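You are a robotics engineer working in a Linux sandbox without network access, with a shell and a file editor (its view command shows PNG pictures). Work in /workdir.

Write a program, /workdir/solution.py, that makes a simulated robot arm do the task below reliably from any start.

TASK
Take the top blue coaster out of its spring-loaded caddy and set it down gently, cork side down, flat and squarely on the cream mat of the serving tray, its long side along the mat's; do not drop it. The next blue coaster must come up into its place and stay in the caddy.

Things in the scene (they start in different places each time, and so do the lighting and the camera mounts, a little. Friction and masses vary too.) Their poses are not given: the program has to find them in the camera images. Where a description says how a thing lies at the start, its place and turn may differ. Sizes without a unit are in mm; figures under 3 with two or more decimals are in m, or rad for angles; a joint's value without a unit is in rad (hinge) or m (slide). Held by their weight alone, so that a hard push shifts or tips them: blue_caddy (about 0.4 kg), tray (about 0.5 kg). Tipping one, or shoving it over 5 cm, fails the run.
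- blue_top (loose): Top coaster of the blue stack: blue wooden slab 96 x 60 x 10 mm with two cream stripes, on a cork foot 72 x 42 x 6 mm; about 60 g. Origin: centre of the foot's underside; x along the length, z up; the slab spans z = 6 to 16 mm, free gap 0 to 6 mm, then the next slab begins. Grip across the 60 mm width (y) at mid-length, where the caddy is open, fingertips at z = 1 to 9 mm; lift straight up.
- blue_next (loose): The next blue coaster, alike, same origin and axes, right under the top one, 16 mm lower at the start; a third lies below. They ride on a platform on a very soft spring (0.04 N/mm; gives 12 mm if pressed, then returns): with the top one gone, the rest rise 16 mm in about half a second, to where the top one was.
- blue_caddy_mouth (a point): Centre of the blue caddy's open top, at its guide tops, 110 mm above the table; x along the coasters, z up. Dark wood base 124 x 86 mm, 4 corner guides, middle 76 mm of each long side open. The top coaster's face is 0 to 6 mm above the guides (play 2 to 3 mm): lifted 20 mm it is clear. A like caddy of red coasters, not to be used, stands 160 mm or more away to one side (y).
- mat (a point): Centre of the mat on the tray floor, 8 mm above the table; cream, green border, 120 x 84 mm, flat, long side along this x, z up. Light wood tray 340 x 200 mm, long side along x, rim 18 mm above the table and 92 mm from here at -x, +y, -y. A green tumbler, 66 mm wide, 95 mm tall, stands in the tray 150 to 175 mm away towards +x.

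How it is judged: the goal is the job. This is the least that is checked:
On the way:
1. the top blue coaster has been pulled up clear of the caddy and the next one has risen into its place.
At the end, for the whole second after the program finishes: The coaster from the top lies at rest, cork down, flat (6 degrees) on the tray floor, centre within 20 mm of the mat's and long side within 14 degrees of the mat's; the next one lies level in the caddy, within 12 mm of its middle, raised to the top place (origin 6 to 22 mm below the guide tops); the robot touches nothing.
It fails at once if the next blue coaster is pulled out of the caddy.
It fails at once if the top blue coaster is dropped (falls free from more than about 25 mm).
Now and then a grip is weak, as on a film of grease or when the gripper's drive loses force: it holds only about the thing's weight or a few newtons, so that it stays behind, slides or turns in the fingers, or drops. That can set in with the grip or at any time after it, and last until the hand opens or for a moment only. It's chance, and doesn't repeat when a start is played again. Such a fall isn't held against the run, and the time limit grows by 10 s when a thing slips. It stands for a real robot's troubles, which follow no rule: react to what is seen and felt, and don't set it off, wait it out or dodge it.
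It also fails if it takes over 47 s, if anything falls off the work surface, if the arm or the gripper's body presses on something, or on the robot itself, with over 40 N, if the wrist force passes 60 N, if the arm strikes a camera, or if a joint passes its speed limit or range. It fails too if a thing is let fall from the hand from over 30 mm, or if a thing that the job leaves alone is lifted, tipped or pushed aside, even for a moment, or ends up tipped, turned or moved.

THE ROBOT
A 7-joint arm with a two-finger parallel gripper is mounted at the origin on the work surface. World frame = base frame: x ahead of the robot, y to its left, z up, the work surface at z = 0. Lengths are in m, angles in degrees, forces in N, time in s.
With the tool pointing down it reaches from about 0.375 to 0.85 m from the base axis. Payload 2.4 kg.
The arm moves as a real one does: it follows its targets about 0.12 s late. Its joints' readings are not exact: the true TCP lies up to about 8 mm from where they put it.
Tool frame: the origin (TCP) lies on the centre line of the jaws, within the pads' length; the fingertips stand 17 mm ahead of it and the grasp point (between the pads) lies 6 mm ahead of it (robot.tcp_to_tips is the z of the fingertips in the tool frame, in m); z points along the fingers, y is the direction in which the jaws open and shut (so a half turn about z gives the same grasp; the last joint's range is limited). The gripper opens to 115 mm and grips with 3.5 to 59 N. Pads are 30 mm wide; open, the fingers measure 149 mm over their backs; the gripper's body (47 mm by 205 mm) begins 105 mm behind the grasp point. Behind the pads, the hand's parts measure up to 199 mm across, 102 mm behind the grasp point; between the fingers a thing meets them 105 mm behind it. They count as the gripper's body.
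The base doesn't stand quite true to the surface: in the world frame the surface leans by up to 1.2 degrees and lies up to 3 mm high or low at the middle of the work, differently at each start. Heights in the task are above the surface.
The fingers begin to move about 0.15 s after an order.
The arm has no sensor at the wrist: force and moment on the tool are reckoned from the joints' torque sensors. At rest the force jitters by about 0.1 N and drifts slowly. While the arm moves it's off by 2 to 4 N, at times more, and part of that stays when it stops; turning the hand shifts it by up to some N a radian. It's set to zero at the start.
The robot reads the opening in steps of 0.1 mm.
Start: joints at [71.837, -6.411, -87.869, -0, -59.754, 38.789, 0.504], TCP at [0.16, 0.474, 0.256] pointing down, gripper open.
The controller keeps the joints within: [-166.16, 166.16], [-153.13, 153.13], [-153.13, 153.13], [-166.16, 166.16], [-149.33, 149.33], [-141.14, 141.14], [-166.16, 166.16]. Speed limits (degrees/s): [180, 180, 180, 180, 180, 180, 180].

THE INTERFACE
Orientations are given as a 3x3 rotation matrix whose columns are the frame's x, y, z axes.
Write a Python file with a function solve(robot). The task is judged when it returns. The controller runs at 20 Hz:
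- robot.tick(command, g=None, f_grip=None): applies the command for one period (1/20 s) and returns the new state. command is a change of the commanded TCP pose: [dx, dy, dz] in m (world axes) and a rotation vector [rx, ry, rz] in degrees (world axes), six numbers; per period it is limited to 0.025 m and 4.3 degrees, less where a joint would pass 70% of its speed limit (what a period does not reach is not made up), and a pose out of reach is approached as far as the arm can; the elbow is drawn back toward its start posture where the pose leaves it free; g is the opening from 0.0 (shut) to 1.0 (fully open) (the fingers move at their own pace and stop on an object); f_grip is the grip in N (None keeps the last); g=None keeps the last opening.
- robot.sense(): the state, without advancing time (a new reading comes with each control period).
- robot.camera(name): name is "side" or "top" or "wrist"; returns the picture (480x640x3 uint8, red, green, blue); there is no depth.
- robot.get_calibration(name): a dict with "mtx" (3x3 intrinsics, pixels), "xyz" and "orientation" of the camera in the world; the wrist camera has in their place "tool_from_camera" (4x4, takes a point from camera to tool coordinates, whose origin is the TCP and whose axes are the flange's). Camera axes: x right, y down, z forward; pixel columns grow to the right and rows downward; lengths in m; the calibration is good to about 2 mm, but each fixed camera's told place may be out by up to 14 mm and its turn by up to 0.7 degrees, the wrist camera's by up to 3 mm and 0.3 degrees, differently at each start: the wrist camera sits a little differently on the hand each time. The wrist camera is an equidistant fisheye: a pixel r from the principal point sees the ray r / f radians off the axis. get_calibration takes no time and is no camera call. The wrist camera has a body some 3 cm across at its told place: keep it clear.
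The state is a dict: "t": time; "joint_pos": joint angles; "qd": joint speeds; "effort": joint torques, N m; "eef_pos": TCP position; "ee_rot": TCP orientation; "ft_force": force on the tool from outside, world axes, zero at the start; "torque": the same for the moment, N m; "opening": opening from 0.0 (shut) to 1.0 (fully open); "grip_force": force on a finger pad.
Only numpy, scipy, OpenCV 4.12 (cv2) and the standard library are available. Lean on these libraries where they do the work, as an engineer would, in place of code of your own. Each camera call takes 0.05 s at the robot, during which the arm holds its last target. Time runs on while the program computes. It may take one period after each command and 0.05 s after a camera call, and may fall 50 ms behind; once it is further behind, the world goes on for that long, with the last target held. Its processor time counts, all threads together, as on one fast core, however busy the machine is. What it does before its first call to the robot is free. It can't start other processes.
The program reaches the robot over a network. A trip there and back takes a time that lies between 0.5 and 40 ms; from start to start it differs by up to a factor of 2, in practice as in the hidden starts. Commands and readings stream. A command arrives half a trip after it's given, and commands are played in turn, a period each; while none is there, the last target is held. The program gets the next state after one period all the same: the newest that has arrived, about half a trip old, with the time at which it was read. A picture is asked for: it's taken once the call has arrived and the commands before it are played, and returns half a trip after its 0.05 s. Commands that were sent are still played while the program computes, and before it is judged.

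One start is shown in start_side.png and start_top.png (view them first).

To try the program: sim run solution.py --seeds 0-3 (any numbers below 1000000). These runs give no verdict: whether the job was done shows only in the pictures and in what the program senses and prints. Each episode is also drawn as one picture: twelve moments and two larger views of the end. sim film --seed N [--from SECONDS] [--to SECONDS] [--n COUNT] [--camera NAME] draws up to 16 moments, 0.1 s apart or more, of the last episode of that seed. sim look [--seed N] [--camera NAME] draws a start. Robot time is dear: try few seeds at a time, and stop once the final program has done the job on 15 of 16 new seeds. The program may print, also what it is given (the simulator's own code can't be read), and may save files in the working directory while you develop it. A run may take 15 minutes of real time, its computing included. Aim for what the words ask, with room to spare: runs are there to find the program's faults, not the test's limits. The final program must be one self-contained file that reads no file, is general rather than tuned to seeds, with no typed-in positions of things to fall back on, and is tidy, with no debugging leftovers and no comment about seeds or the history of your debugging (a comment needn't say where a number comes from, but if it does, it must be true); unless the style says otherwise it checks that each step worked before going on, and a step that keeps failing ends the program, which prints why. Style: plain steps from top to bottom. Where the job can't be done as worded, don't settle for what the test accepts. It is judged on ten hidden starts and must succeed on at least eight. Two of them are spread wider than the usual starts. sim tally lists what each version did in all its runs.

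View /workdir/start_side.png

View /workdir/start_top.png

```bash
cd /workdir; ls -la; sim --help; sim run --help; sim look --help; nproc
```

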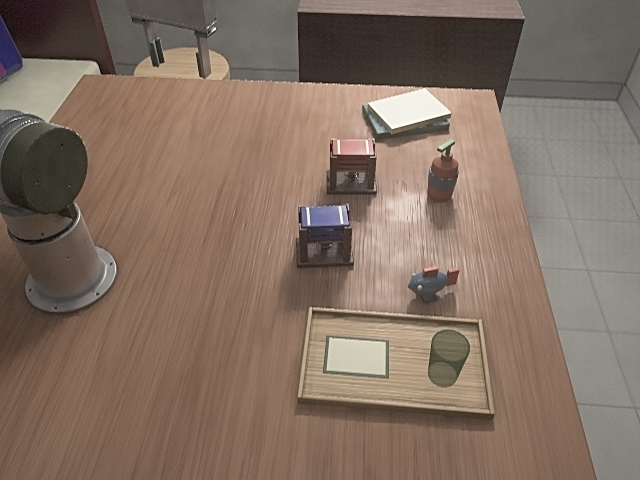

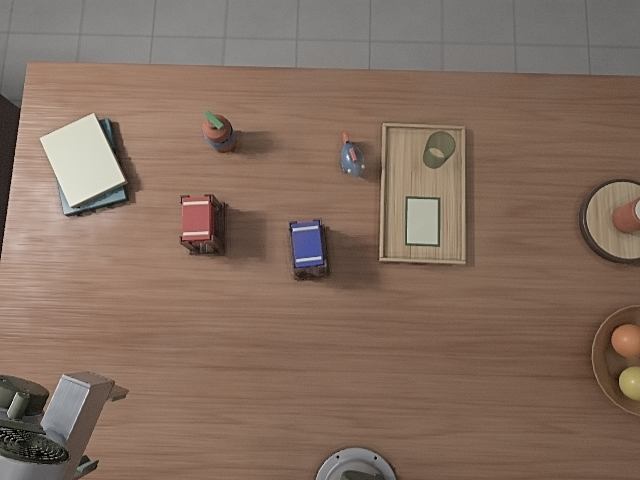

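```text
total 788
drwxr-xr-x  3 agent agent   4096 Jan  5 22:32 .
drwxr-xr-x 23 root  root    4096 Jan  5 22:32 ..
drwxr-xr-x  2 agent agent   4096 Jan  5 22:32 pics
-rw-r--r--  1 agent agent 403515 Jan  1  1970 start_side.png
-rw-r--r--  1 agent agent 385639 Jan  1  1970 start_top.png
usage: sim [-h] {run,look,film,tally} ...

positional arguments:
  {run,look,film,tally}

options:
  -h, --help            show this help message and exit
usage: sim run [-h] [--seeds SEEDS] [--film] program

positional arguments:
  program

options:
  -h, --help     show this help message and exit
  --seeds SEEDS
  --film
usage: sim look [-h] [--seed SEED] [--camera CAMERA]

options:
  -h, --help       show this help message and exit
  --seed SEED
  --camera CAMERA
4
```

```bash
cd /workdir; for s in 0 1 2 3 4 5 6 7 8 9 10 11; do sim look --seed $s --camera top; done; sim look --seed 0 --camera wrist; ls pics; sim tally
```

```text
picture: /workdir/pics/look_1.png
picture: /workdir/pics/look_2.png
picture: /workdir/pics/look_3.png
picture: /workdir/pics/look_4.png
picture: /workdir/pics/look_5.png
picture: /workdir/pics/look_6.png
picture: /workdir/pics/look_7.png
picture: /workdir/pics/look_8.png
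picture: /workdir/pics/look_9.png
picture: /workdir/pics/look_10.png
picture: /workdir/pics/look_11.png
picture: /workdir/pics/look_12.png
picture: /workdir/pics/look_13.png
look_1.png
look_10.png
look_11.png
look_12.png
look_13.png
look_2.png
look_3.png
look_4.png
look_5.png
look_6.png
look_7.png
look_8.png
look_9.png
no runs yet
```

```bash
cd /workdir; python3 -c "
import cv2,numpy as np
I=[cv2.imread(f'pics/look_{i}.png') for i in range(1,13)]
print(I[0].shape)
cv2.imwrite('m.png',np.vstack([np.hstack(I[i:i+3]) for i in range(0,12,3)]))"
```

View /workdir/m.png

View /workdir/pics/look_13.png

```text
(480, 640, 3)
```

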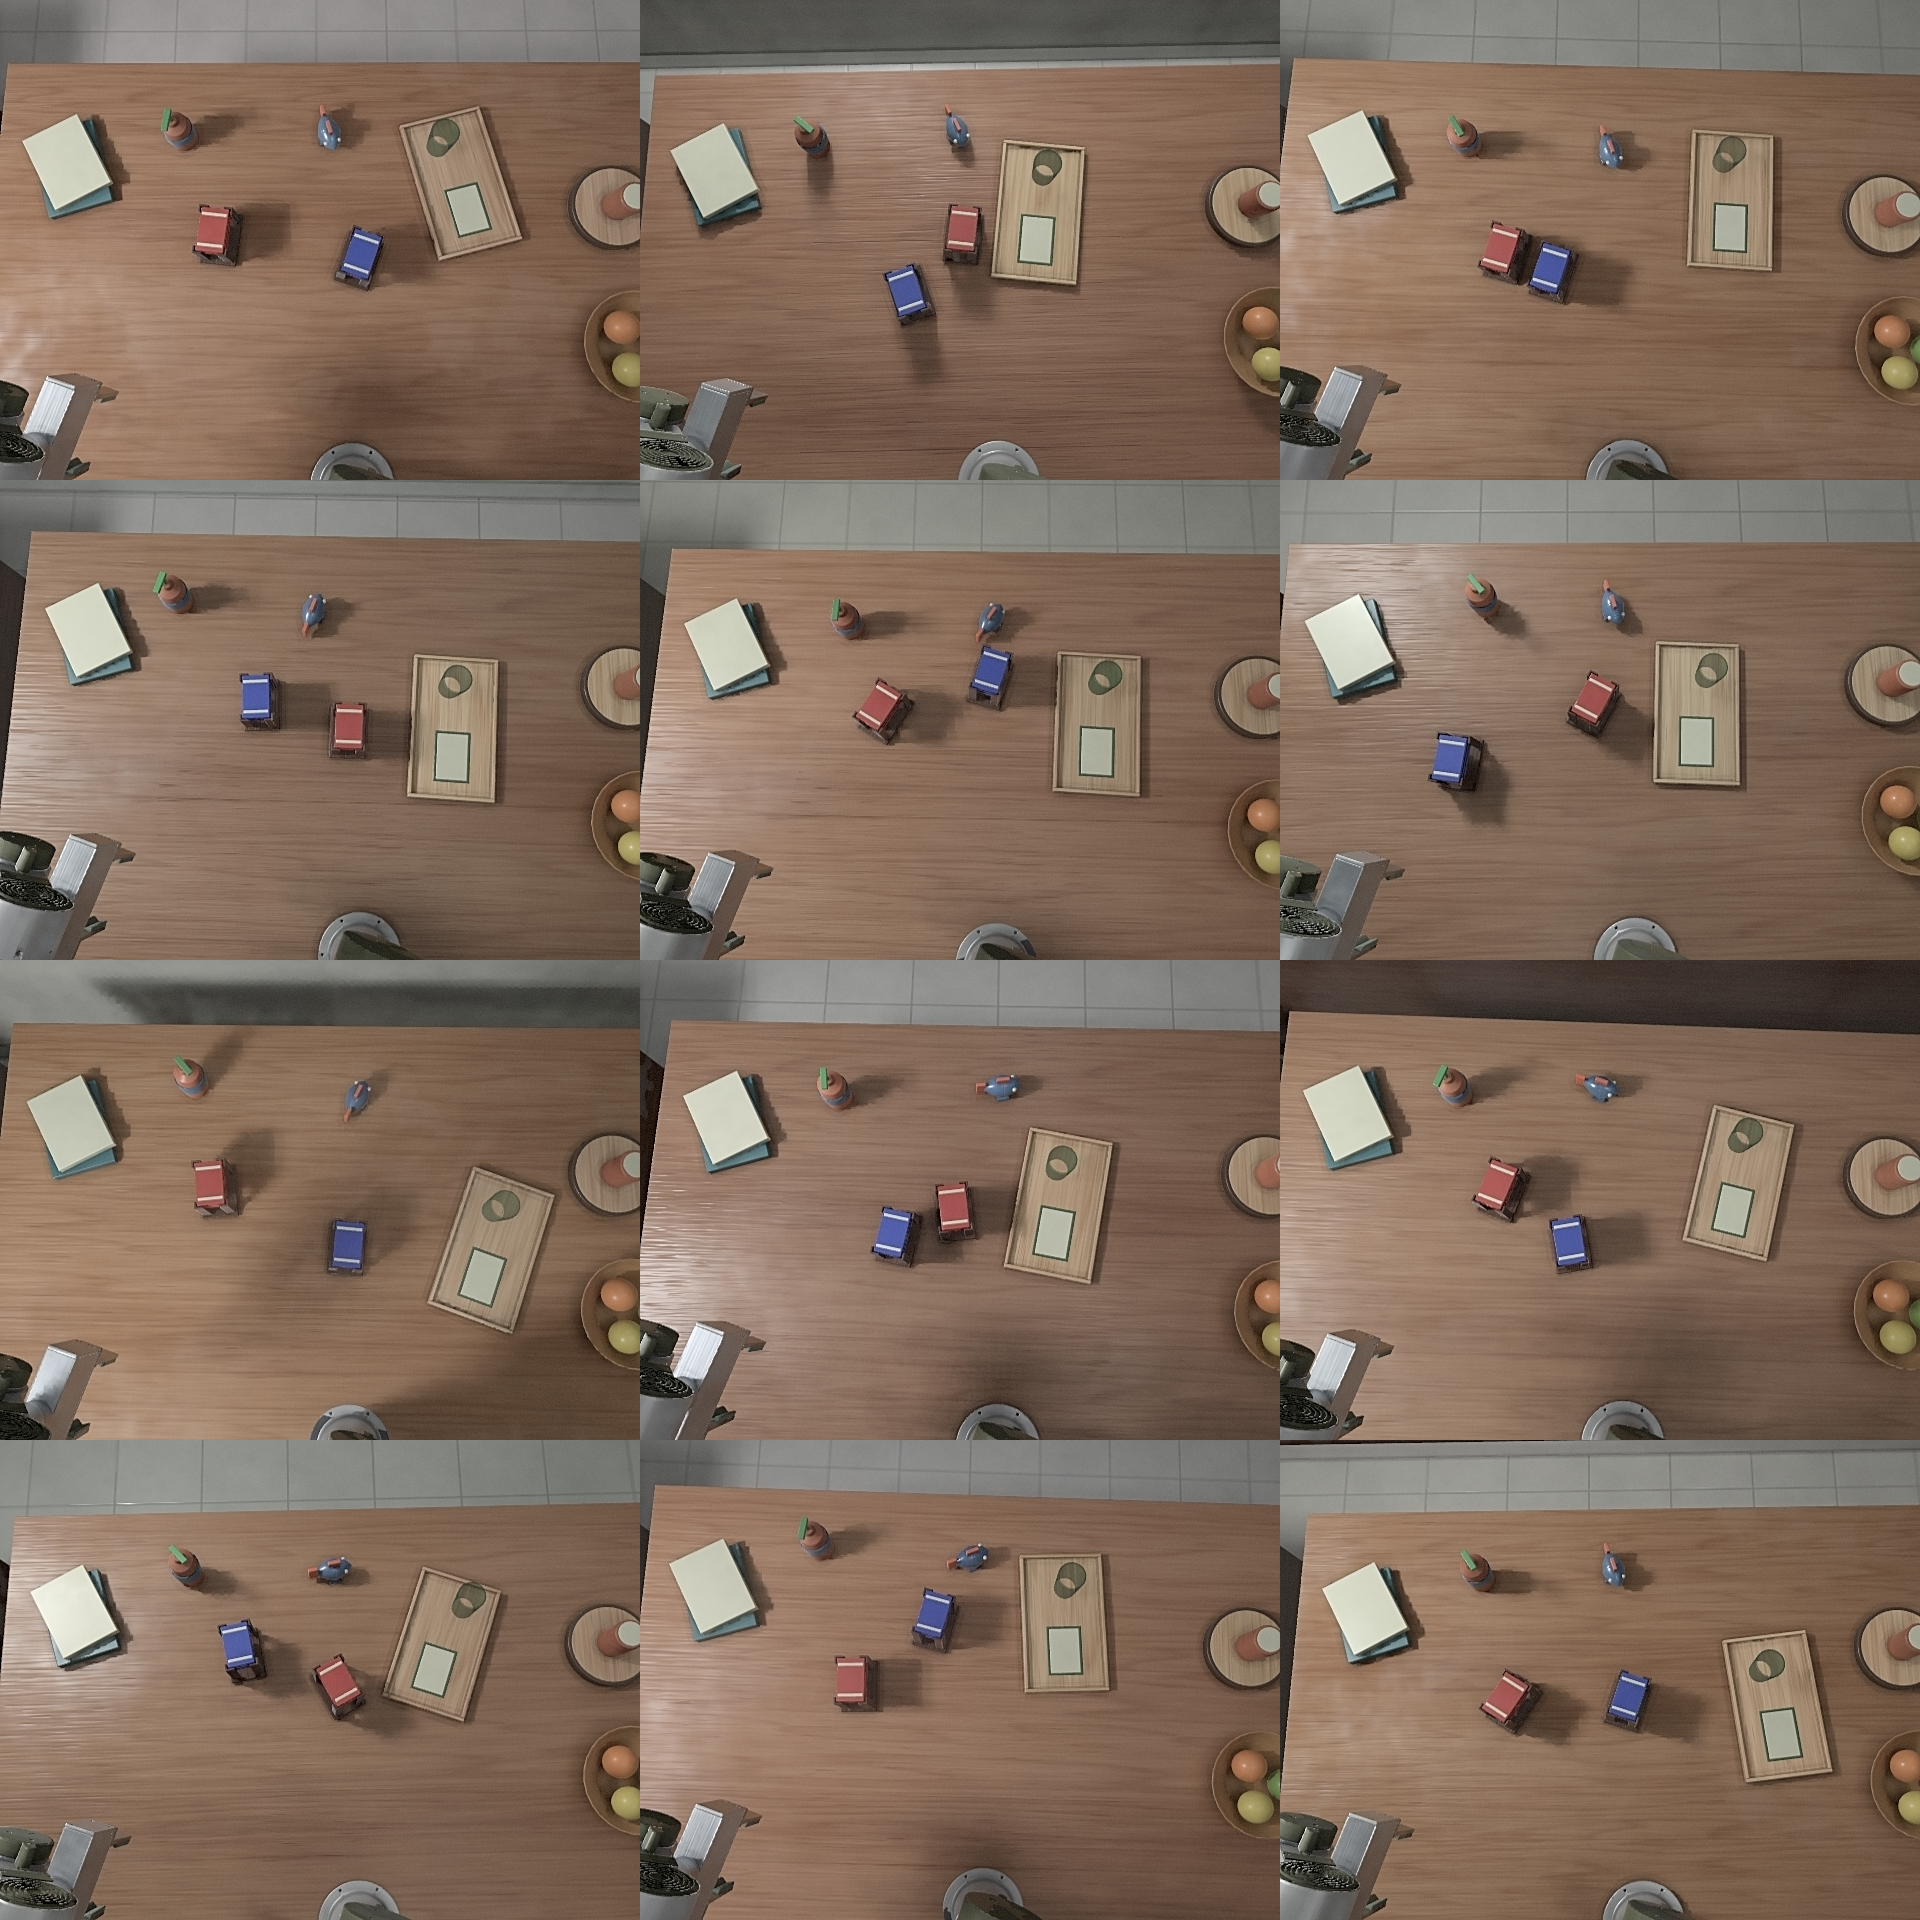

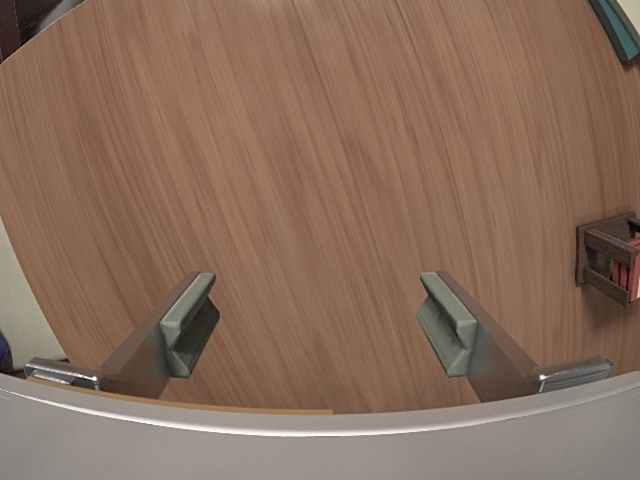

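```bash
cd /workdir; mkdir -p dbg; cat > p0.py <<'E'
import numpy as np, pickle
np.set_printoptions(precision=4,suppress=True)
def solve(robot):
    print(robot.sense(), robot.tcp_to_tips, [a for a in dir(robot) if not a.startswith('_')])
    c={n:robot.get_calibration(n) for n in ('top','side','wrist')}
    print(c)
    pickle.dump((c,{n:robot.camera(n) for n in c}),open('dbg/p0.pkl','wb'))
E
sim run p0.py --seeds 2
```

```text
seed 2: ran (1.45 s)
  peaks (forces smoothed over 0.04 s; joint_speed as a share of its limit): {'wrist_N': 1.21, 'joint_speed': 0.01}
  printed:
    {'t': 0.0, 'joint_pos': array([ 71.8354,  -6.1073, -88.4775,   0.0782, -59.892 ,  38.7748,
             0.5043]), 'qd': array([-0.0679,  1.1762, -1.4155,  0.0754, -0.5117,  0.3254,  0.0077]), 'effort': array([  0.1098, -34.4289,  39.0463,  -1.7223,   2.7052,   0.105 ,
            -0.0008]), 'eef_pos': array([0.1577, 0.4686, 0.247 ]), 'ee_rot': array([[-0.3199, -0.9474, -0.0069],
           [-0.9473,  0.3199, -0.0168],
           [ 0.0181,  0.0012, -0.9998]]), 'ft_force': array([0., 0., 0.]), 'torque': array([ 0.0007,  0.0039, -0.0021]), 'grip_force': 0.0, 'opening': 1.0004162330905306} 0.017 ['Unreachable', 'camera', 'get_calibration', 'sense', 'tcp_to_tips', 'tick']
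    {'top': {'mtx': array([[547.1374,   0.    , 328.5847],
           [  0.    , 547.1374, 241.7123],
           [  0.    ,   0.    ,   1.    ]]), 'xyz': array([0.3136, 0.0623, 1.3006]), 'orientation': array([[ 0.013 , -0.9828,  0.1842],
           [-0.9999, -0.0148, -0.0081],
           [ 0.0107, -0.184 , -0.9829]])}, 'side': {'mtx': array([[569.1211,   0.    , 314.442 ],
           [  0.    , 569.1211, 234.0966],
           [  0.    ,   0.    ,   1.    ]]), 'xyz': array([ 0.5679, -0.7428,  0.9195]), 'orientation': array([[ 0.9989,  0.0447, -0.0162],
           [ 0.0434, -0.7202,  0.6924],
           [ 0.0192, -0.6924, -0.7213]])}, 'wrist': {'mtx': array([[371.6483,   0.    , 317.9315],
           [  0.    , 371.6483, 241.635 ],
           [  0.    ,   0.    ,   1.    ]]), 'tool_from_camera': array([[-0.    ,  0.9645,  0.2641, -0.0821],
           [-1.    ,  0.    , -0.0002, -0.001 ],
           [-0.0002, -0.2641,  0.9645, -0.1765],
           [ 0.    ,  0.    ,  0.    ,  1.    ]])}}
1 run
```

```bash
cd /workdir; ls . dbg; cat > t1.py <<'E'
import cv2,numpy as np
for i in range(1,13):
    im=cv2.imread(f'pics/look_{i}.png'); hsv=cv2.cvtColor(im,cv2.COLOR_BGR2HSV)
    m=cv2.inRange(hsv,(100,70,40),(135,255,255)); m=cv2.morphologyEx(m,cv2.MORPH_OPEN,np.ones((3,3)))
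    n,l,st,c=cv2.connectedComponentsWithStats(m)
    print(i,[(int(st[k,4]),np.median(hsv[l==k],0).tolist()) for k in range(1,n) if st[k,4]>100])
im=cv2.imread('pics/look_3.png'); hsv=cv2.cvtColor(im,cv2.COLOR_BGR2HSV)
print(np.hstack([im[228,428:442],hsv[228,428:442]]))
cv2.imwrite('m.png',cv2.resize(im[110:320,180:520],None,fx=4,fy=4,interpolation=cv2.INTER_CUBIC))
E
python3 t1.py
```

View /workdir/m.png

```text
.:
dbg
m.png
p0.py
pics
start_side.png
start_top.png

dbg:
p0.pkl
1 [(119, [116.0, 105.0, 126.0]), (809, [116.0, 133.0, 150.0]), (170, [117.0, 107.0, 130.0])]
2 [(103, [116.0, 104.0, 126.0]), (804, [115.0, 126.0, 147.0]), (160, [116.0, 103.0, 122.0])]
3 [(105, [105.0, 79.0, 133.0]), (970, [116.0, 130.0, 153.0]), (167, [117.0, 107.0, 133.0])]
4 [(101, [106.0, 80.0, 83.0]), (107, [116.0, 103.0, 134.0]), (758, [115.0, 130.0, 162.0]), (171, [117.0, 109.0, 137.0])]
5 [(122, [106.0, 84.0, 76.0]), (102, [117.0, 99.5, 111.5]), (711, [115.0, 133.0, 141.0]), (166, [117.0, 110.0, 119.5])]
6 [(170, [106.0, 84.0, 132.5]), (117, [116.0, 99.0, 144.0]), (833, [115.0, 123.0, 160.0]), (154, [116.0, 98.5, 136.0])]
7 [(117, [118.0, 94.0, 109.0]), (795, [117.0, 119.0, 131.0]), (123, [118.0, 96.0, 121.0])]
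8 [(207, [107.0, 84.0, 124.0]), (128, [117.0, 105.0, 141.0]), (998, [116.0, 126.0, 164.0])]
9 [(161, [105.0, 82.0, 124.0]), (121, [116.0, 108.0, 132.0]), (803, [115.0, 131.0, 158.0]), (163, [117.0, 103.0, 134.0])]
10 [(136, [107.0, 79.0, 98.0]), (722, [116.0, 122.0, 160.0]), (156, [117.0, 104.0, 131.0])]
11 [(133, [108.0, 82.0, 100.0]), (718, [116.0, 124.0, 146.0]), (165, [118.0, 101.0, 122.0])]
12 [(107, [106.0, 81.0, 125.0]), (108, [117.0, 106.0, 119.0]), (743, [115.0, 133.0, 143.0]), (153, [117.0, 105.0, 118.0])]
[[119 144 166  16  72 166]
 [127 152 174  16  69 174]
 [106 131 150  17  75 150]
 [115 138 154  18  65 154]
 [124 145 154  21  50 154]
 [ 63  83  85  27  66  85]
 [ 34  52  49  35  88  52]
 [161 178 173  39  24 178]
 [172 187 183  38  20 187]
 [165 180 177  36  21 180]
 [163 178 175  36  21 178]
 [163 178 176  34  21 178]
 [161 176 174  34  22 176]
 [164 178 177  32  20 178]]
```

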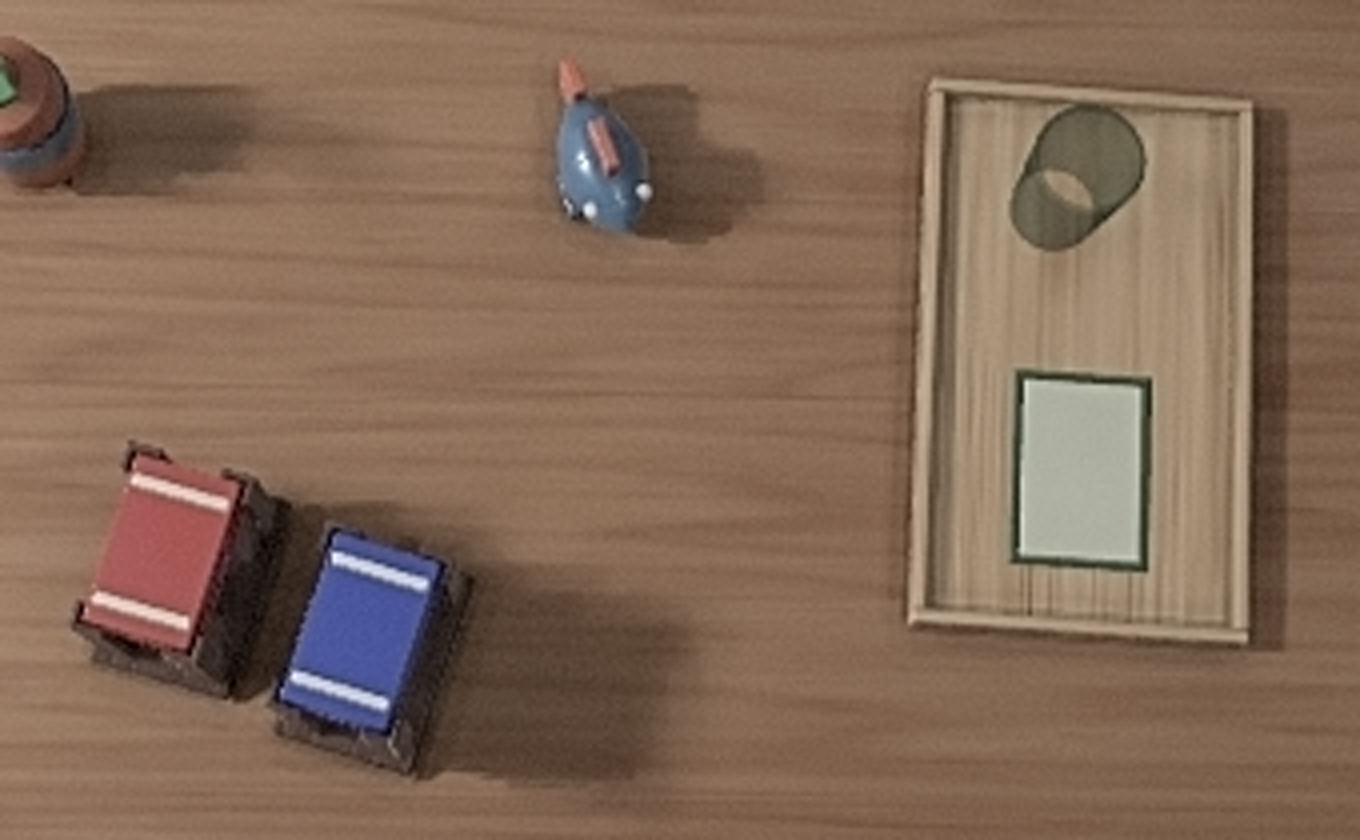

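```bash
cd /workdir; cat > p1.py <<'E'
import numpy as np, pickle, cv2
from scipy.spatial.transform import Rotation as Rot
np.set_printoptions(precision=4,suppress=True,linewidth=200)
def onplane(c,px,z):
    d=np.c_[px,np.ones(len(px))]@np.linalg.inv(c['mtx']).T@c['orientation'].T
    return c['xyz']+d*((z-c['xyz'][2])/d[:,2])[:,None]
def rects(mask,c,z):
    out=[]
    for k in cv2.findContours(mask,cv2.RETR_EXTERNAL,cv2.CHAIN_APPROX_NONE)[0]:
        if cv2.contourArea(k)<300: continue
        P=onplane(c,k[:,0].astype(float),z)[:,:2].astype(np.float32)*1000
        (x,y),(w,h),a=cv2.minAreaRect(P)
        if w<h: w,h,a=h,w,a+90
        out.append((x/1000,y/1000,(a+90)%180-90,w,h))
    return out
def down(yaw): return Rot.from_euler('z',yaw,degrees=True)*Rot.from_euler('y',180,degrees=True)
def solve(robot):
    cal={n:robot.get_calibration(n) for n in ('top','side','wrist')}
    log=[];shots=[]
    for i in range(8): s=robot.tick(np.zeros(6)); log.append(s); print(s['t'],s['eef_pos'])
    hsv=cv2.cvtColor(robot.camera('top'),cv2.COLOR_RGB2HSV)
    b=rects(cv2.morphologyEx(cv2.inRange(hsv,(111,70,40),(130,255,255)),cv2.MORPH_CLOSE,np.ones((7,7))),cal['top'],.113)
    m=rects(cv2.morphologyEx(cv2.inRange(hsv,(22,0,120),(80,50,255)),cv2.MORPH_OPEN,np.ones((3,3))),cal['top'],.008)
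    b=min(b,key=lambda r:abs(r[3]-96)+abs(r[4]-60)); m=min(m,key=lambda r:abs(r[3]-110)+abs(r[4]-74)); print(b,m)
    cmd=[s['eef_pos'].copy(),Rot.from_matrix(s['ee_rot'])]
    def move(p,R,v=.35,g=None):
        p=np.array(p);dp=p-cmd[0];dr=(R*cmd[1].inv()).as_rotvec(degrees=True)
        n=int(max(np.linalg.norm(dp)/v,np.linalg.norm(dr)/40,.6)*20)
        u=np.linspace(0,1,n+1);u=u*u*(3-2*u)
        for d in np.diff(u): log.append(robot.tick(np.r_[dp,dr]*d,g=g))
        cmd[:]=p,R
        for i in range(12):
            s=robot.tick(np.zeros(6));log.append(s)
            if i in(3,7,11):print('  ',round(s['t'],2),(s['eef_pos']-p)*1000,(Rot.from_matrix(s['ee_rot'])*R.inv()).as_rotvec(degrees=True),s['ft_force'])
        print(s['joint_pos'],s['opening'])
        shots.append((s,{n:robot.camera(n) for n in cal}))
    move([b[0],b[1],.26],down(b[2]))
    move([m[0],m[1],.20],down(m[2]))
    move([m[0],m[1],.15],down(m[2]),g=0.3)
    move([m[0],m[1],.20],down(m[2]),g=0)
    move([b[0],b[1],.20],down(b[2]),g=.52)
    move([b[0],b[1],.16],down(b[2]),g=.75)
    move([b[0]-.05,b[1],.16],down(b[2]),g=1)
    move([b[0]-.03,b[1]+.04,.16],down(b[2]),g=1)
    pickle.dump((cal,b,m,shots,log),open('dbg/p1_%d.pkl'%(b[0]*1e4),'wb'))
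E
sim run p1.py --seeds 1-2; ls dbg
python3 -c "
import pickle,cv2,glob,numpy as np
cal,b,m,sh,log=pickle.load(open(sorted(glob.glob('dbg/p1*'))[0],'rb'))
I=[s[1]['wrist'][...,::-1] for s in sh]+[sh[5][1]['side'][...,::-1]]
cv2.imwrite('m.png',np.vstack([np.hstack(I[i:i+3]) for i in range(0,9,3)]))"
```

View /workdir/m.png

```text
seed 1: ran (13.89 s)
  peaks (forces smoothed over 0.04 s; joint_speed as a share of its limit): {'wrist_N': 2.79, 'joint_speed': 0.33}
  printed:
    0.05 [0.1594 0.4721 0.2525]
    0.1 [0.1594 0.4721 0.2525]
    0.15 [0.1594 0.4721 0.2525]
    0.2 [0.1594 0.4721 0.2525]
    0.25 [0.1594 0.4721 0.2525]
    0.3 [0.1594 0.4721 0.2525]
    0.35 [0.1594 0.4721 0.2525]
    0.4 [0.1594 0.4721 0.2525]
    (0.41420870971679685, 0.21132814025878907, 17.369171142578125, 101.2386245727539, 63.67702102661133) (0.5389732055664063, -0.08516799926757812, -6.718437194824219, 107.91727447509766, 71.83099365234375)
       1.95 [-0.2282  1.1759  3.371 ] [ 0.1102 -0.5157  0.0693] [-6.5524  0.0483 -0.1339]
       2.15 [0.2596 1.5466 3.2184] [ 0.1088 -0.5013  0.0568] [-6.8009 -0.0794 -0.1805]
       2.35 [0.4625 1.5877 3.0269] [ 0.0995 -0.4828  0.0462] [-6.6585 -0.0527 -0.3441]
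    [ 27.8587 -12.317  -91.9881  -0.1395 -62.3509  37.5045  10.4189] 1.0004162330905306
       3.61 [-3.3802  8.516   3.2647] [-0.0476 -0.3043 -0.0546] [-6.0903  2.8698 -0.8936]
       3.81 [-2.4183  8.6041  3.8165] [-0.0367 -0.4176 -0.0141] [-6.4502  2.9297 -1.9542]
       4.01 [-2.5016  8.3814  3.8411] [-0.0475 -0.4101 -0.0205] [-6.6087  2.6042 -1.422 ]
    [ -7.687    0.3982 -87.4503   0.0077 -55.4072  36.3314  -0.9477] 1.0004162330905306
       4.96 [-2.039   8.3878  4.831 ] [-0.0579 -0.5045 -0.0091] [-6.7769  0.858   1.3911]
       5.16 [-1.7957  8.3611  4.8045] [-0.0616 -0.5389 -0.0094] [-6.5376  1.1255  1.5513]
       5.36 [-1.8239  8.3784  4.7773] [-0.0605 -0.5349 -0.008 ] [-6.5607  1.5816  1.557 ]
    [ -7.6809   1.7154 -91.6459   0.0115 -53.5938  32.5067  -0.9552] 0.3003642039542143
       6.32 [-2.3711  8.4515  3.8809] [-0.049  -0.4635 -0.0083] [-8.1972  1.5913 -1.4367]
       6.52 [-2.6218  8.5008  3.9133] [-0.044  -0.4282 -0.007 ] [-7.9729  1.3621 -0.9359]
       6.72 [-2.5948  8.4796  3.944 ] [-0.046  -0.4329 -0.0079] [-7.7126  1.4633 -0.7594]
    [ -7.6819   0.3633 -87.4687   0.0122 -55.4456  36.2872  -0.9551] 0.003590010405827263
       7.97 [0.0687 3.7098 8.7558] [ 0.3775 -0.6675  0.0012] [-3.6348 -1.8627  0.0476]
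       8.18 [-0.3846  3.338   6.1305] [ 0.2693 -0.4767 -0.0776] [-3.4527 -0.6585  1.4158]
       8.38 [-0.5614  2.8774  4.7148] [ 0.1733 -0.3831 -0.0907] [-4.1691 -0.5678  1.6164]
    [ 27.9454 -11.8121 -98.0852  -0.0268 -60.6052  32.702   10.6653] 0.5205515088449532
       9.32 [-0.0712  3.5069  4.4922] [ 0.1546 -0.4613 -0.0067] [-4.8774 -0.1935  1.6011]
       9.53 [0.0711 3.5768 4.476 ] [ 0.1648 -0.4806 -0.0073] [-4.744  -0.5257  1.1046]
       9.72 [0.0997 3.4636 4.4467] [ 0.149  -0.4838 -0.0049] [-4.3913 -0.1918  1.2673]
    [  28.04    -10.8203 -101.8167   -0.096   -58.9119   29.5947   10.6778] 0.7503121748178979
       10.68 [0.2958 3.8044 4.6529] [ 0.2027 -0.5271  0.0107] [-2.8632  0.613   0.0974]
       10.88 [0.0795 3.569  4.5505] [ 0.1739 -0.5018 -0.0074] [-2.3129  0.3779  0.3592]
       11.08 [0.1576 3.4841 4.5633] [ 0.1655 -0.5105 -0.0097] [-2.7061  0.7531  0.3605]
    [  31.2549  -18.2187 -107.648    -0.1235  -62.1623   27.8861   13.8948] 1.0004162330905306
       12.03 [-0.688   3.1775  3.9458] [ 0.1109 -0.3853  0.0074] [-4.8461 -2.5333 -0.7308]
       12.23 [-0.3119  3.1628  4.067 ] [ 0.1095 -0.4268 -0.0093] [-4.9723 -2.123  -0.5207]
       12.43 [-0.145   3.3038  4.1019] [ 0.1258 -0.448  -0.0083] [-5.064  -2.3211 -0.0353]
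    [  34.2415  -11.7486 -102.6324   -0.1482  -59.2214   29.4537   16.8835] 1.0004162330905306
seed 2: ran (15.43 s)
  peaks (forces smoothed over 0.04 s; joint_speed as a share of its limit): {'wrist_N': 2.33, 'joint_speed': 0.4}
  printed:
    0.05 [0.1574 0.4679 0.246 ]
    0.1 [0.1575 0.4682 0.2464]
    0.15 [0.1578 0.4688 0.2473]
    0.2 [0.1576 0.4684 0.2468]
    0.25 [0.1574 0.468  0.2461]
    0.3 [0.1576 0.4683 0.2466]
    0.35 [0.1577 0.4687 0.2471]
    0.4 [0.1576 0.4684 0.2466]
    (0.4759637756347656, 0.1799092559814453, -16.78253173828125, 102.28221130371094, 66.88473510742188) (0.5961080322265625, -0.24060382080078124, -1.8678665161132812, 110.00802612304688, 70.47057342529297)
       2.85 [1.7279 5.5952 8.7045] [-0.3777 -0.9869  0.0521] [-2.9734 -1.507  -0.0644]
       3.05 [2.0729 5.7492 8.9435] [-0.3649 -1.0154  0.032 ] [-2.9185 -1.6646 -0.3653]
       3.25 [2.2229 5.7198 8.8699] [-0.3725 -1.0148  0.0274] [-2.7289 -1.7803 -0.3507]
    [ 22.3748  -5.2717 -85.4893  -0.7396 -59.2212  39.7636  39.0093] 1.0004162330905306
       4.86 [-0.3373 10.6049  8.1309] [-0.1259 -0.8696 -0.1032] [-1.2643 -1.297  -0.6713]
       5.06 [ 0.5654 10.7268  8.4865] [-0.0932 -0.9765 -0.0184] [-1.1039 -1.4758 -0.8877]
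       5.26 [ 0.4485 10.724   8.4135] [-0.0813 -0.9635 -0.0176] [-1.3843 -2.0646 -0.6589]
    [-20.8693  15.1788 -71.928    0.2673 -49.5004  42.4635 -18.9725] 1.0004162330905306
       6.21 [ 1.0965 10.523  10.2761] [-0.1218 -1.1262 -0.0243] [-2.2169 -1.1307  0.2902]
       6.41 [ 1.2256 10.4802 10.1453] [-0.1275 -1.1448 -0.0245] [-1.4487 -1.6725 -0.3535]
       6.61 [ 1.3249 10.4446 10.0263] [-0.1319 -1.156  -0.0244] [-2.0595 -1.6218 -0.4459]
    [-20.879   16.2678 -75.9784   0.289  -48.0535  38.5731 -19.0009] 0.3003642039542143
       7.57 [ 0.7535 10.7183  9.0642] [-0.0927 -1.0629  0.0035] [-3.124  -1.0705 -1.4395]
       7.77 [ 0.5972 10.7702  9.1936] [-0.0865 -1.0427  0.0034] [-2.742  -1.3489 -1.4992]
       7.97 [ 0.654  10.7322  9.2903] [-0.0919 -1.0536  0.0037] [-2.5842 -1.5617 -1.3186]
    [-20.8782  15.1198 -71.8897   0.2898 -49.5913  42.3821 -19.0014] 0.003590010405827263
       9.52 [ 3.7266  1.1235 13.9743] [-0.1685 -1.2975  0.0816] [-3.1325 -2.6899  0.5565]
       9.72 [ 3.2779  0.3581 11.0741] [-0.3498 -1.0178 -0.0365] [-3.1173 -1.9634  1.5655]
       9.92 [ 3.4634  0.2835 10.1517] [-0.386  -0.9807 -0.0369] [-3.6001 -2.0207  0.8117]
    [ 21.7472  -4.8109 -91.5605  -0.7228 -57.6619  34.8206  38.5305] 0.5205515088449532
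       10.88 [4.0546 0.3942 9.8004] [-0.3846 -1.0335 -0.0319] [-2.4923 -2.1344 -0.3339]
       11.07 [4.2135 0.4556 9.7831] [-0.376  -1.0554 -0.0321] [-1.8269 -2.4261 -0.4162]
       11.28 [4.1132 0.6683 9.758 ] [-0.3772 -1.0527 -0.0057] [-2.0301 -2.1646  0.0488]
    [ 21.7743  -3.8226 -95.1896  -0.7414 -56.0883  31.7072  38.5857] 0.7503121748178979
       12.22 [4.4254 0.7523 9.9221] [-0.3552 -1.1039  0.0011] [-0.7012 -2.0421 -1.212 ]
       12.43 [4.1264 0.6526 9.81  ] [-0.3694 -1.0703 -0.0091] [-0.9138 -2.0634 -1.0674]
       12.62 [4.1483 0.6524 9.8062] [-0.3686 -1.0722 -0.0102] [-1.1086 -2.2888 -0.9912]
    [  24.0887  -11.3843 -101.7192   -0.7743  -59.2091   29.6277   40.8916] 1.0004162330905306
       13.58 [3.3753 0.2636 9.2263] [-0.4265 -0.9596  0.0068] [-4.2419 -3.5397 -0.6738]
       13.78 [3.645  0.3625 9.3484] [-0.414  -0.9893 -0.0109] [-3.2072 -2.9184 -1.0937]
       13.98 [3.7666 0.4411 9.3657] [-0.4053 -1.0045 -0.0101] [-3.2156 -2.6805 -1.3247]
    [ 27.3682  -5.6464 -96.8752  -0.8222 -56.7611  31.3047  44.1835] 1.0004162330905306
seed 1 drawn, picture: /workdir/pics/film_3_1.png
seed 2 drawn, picture: /workdir/pics/film_3_2.png
2 run
p0.pkl
p1_4142.pkl
p1_4759.pkl
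```

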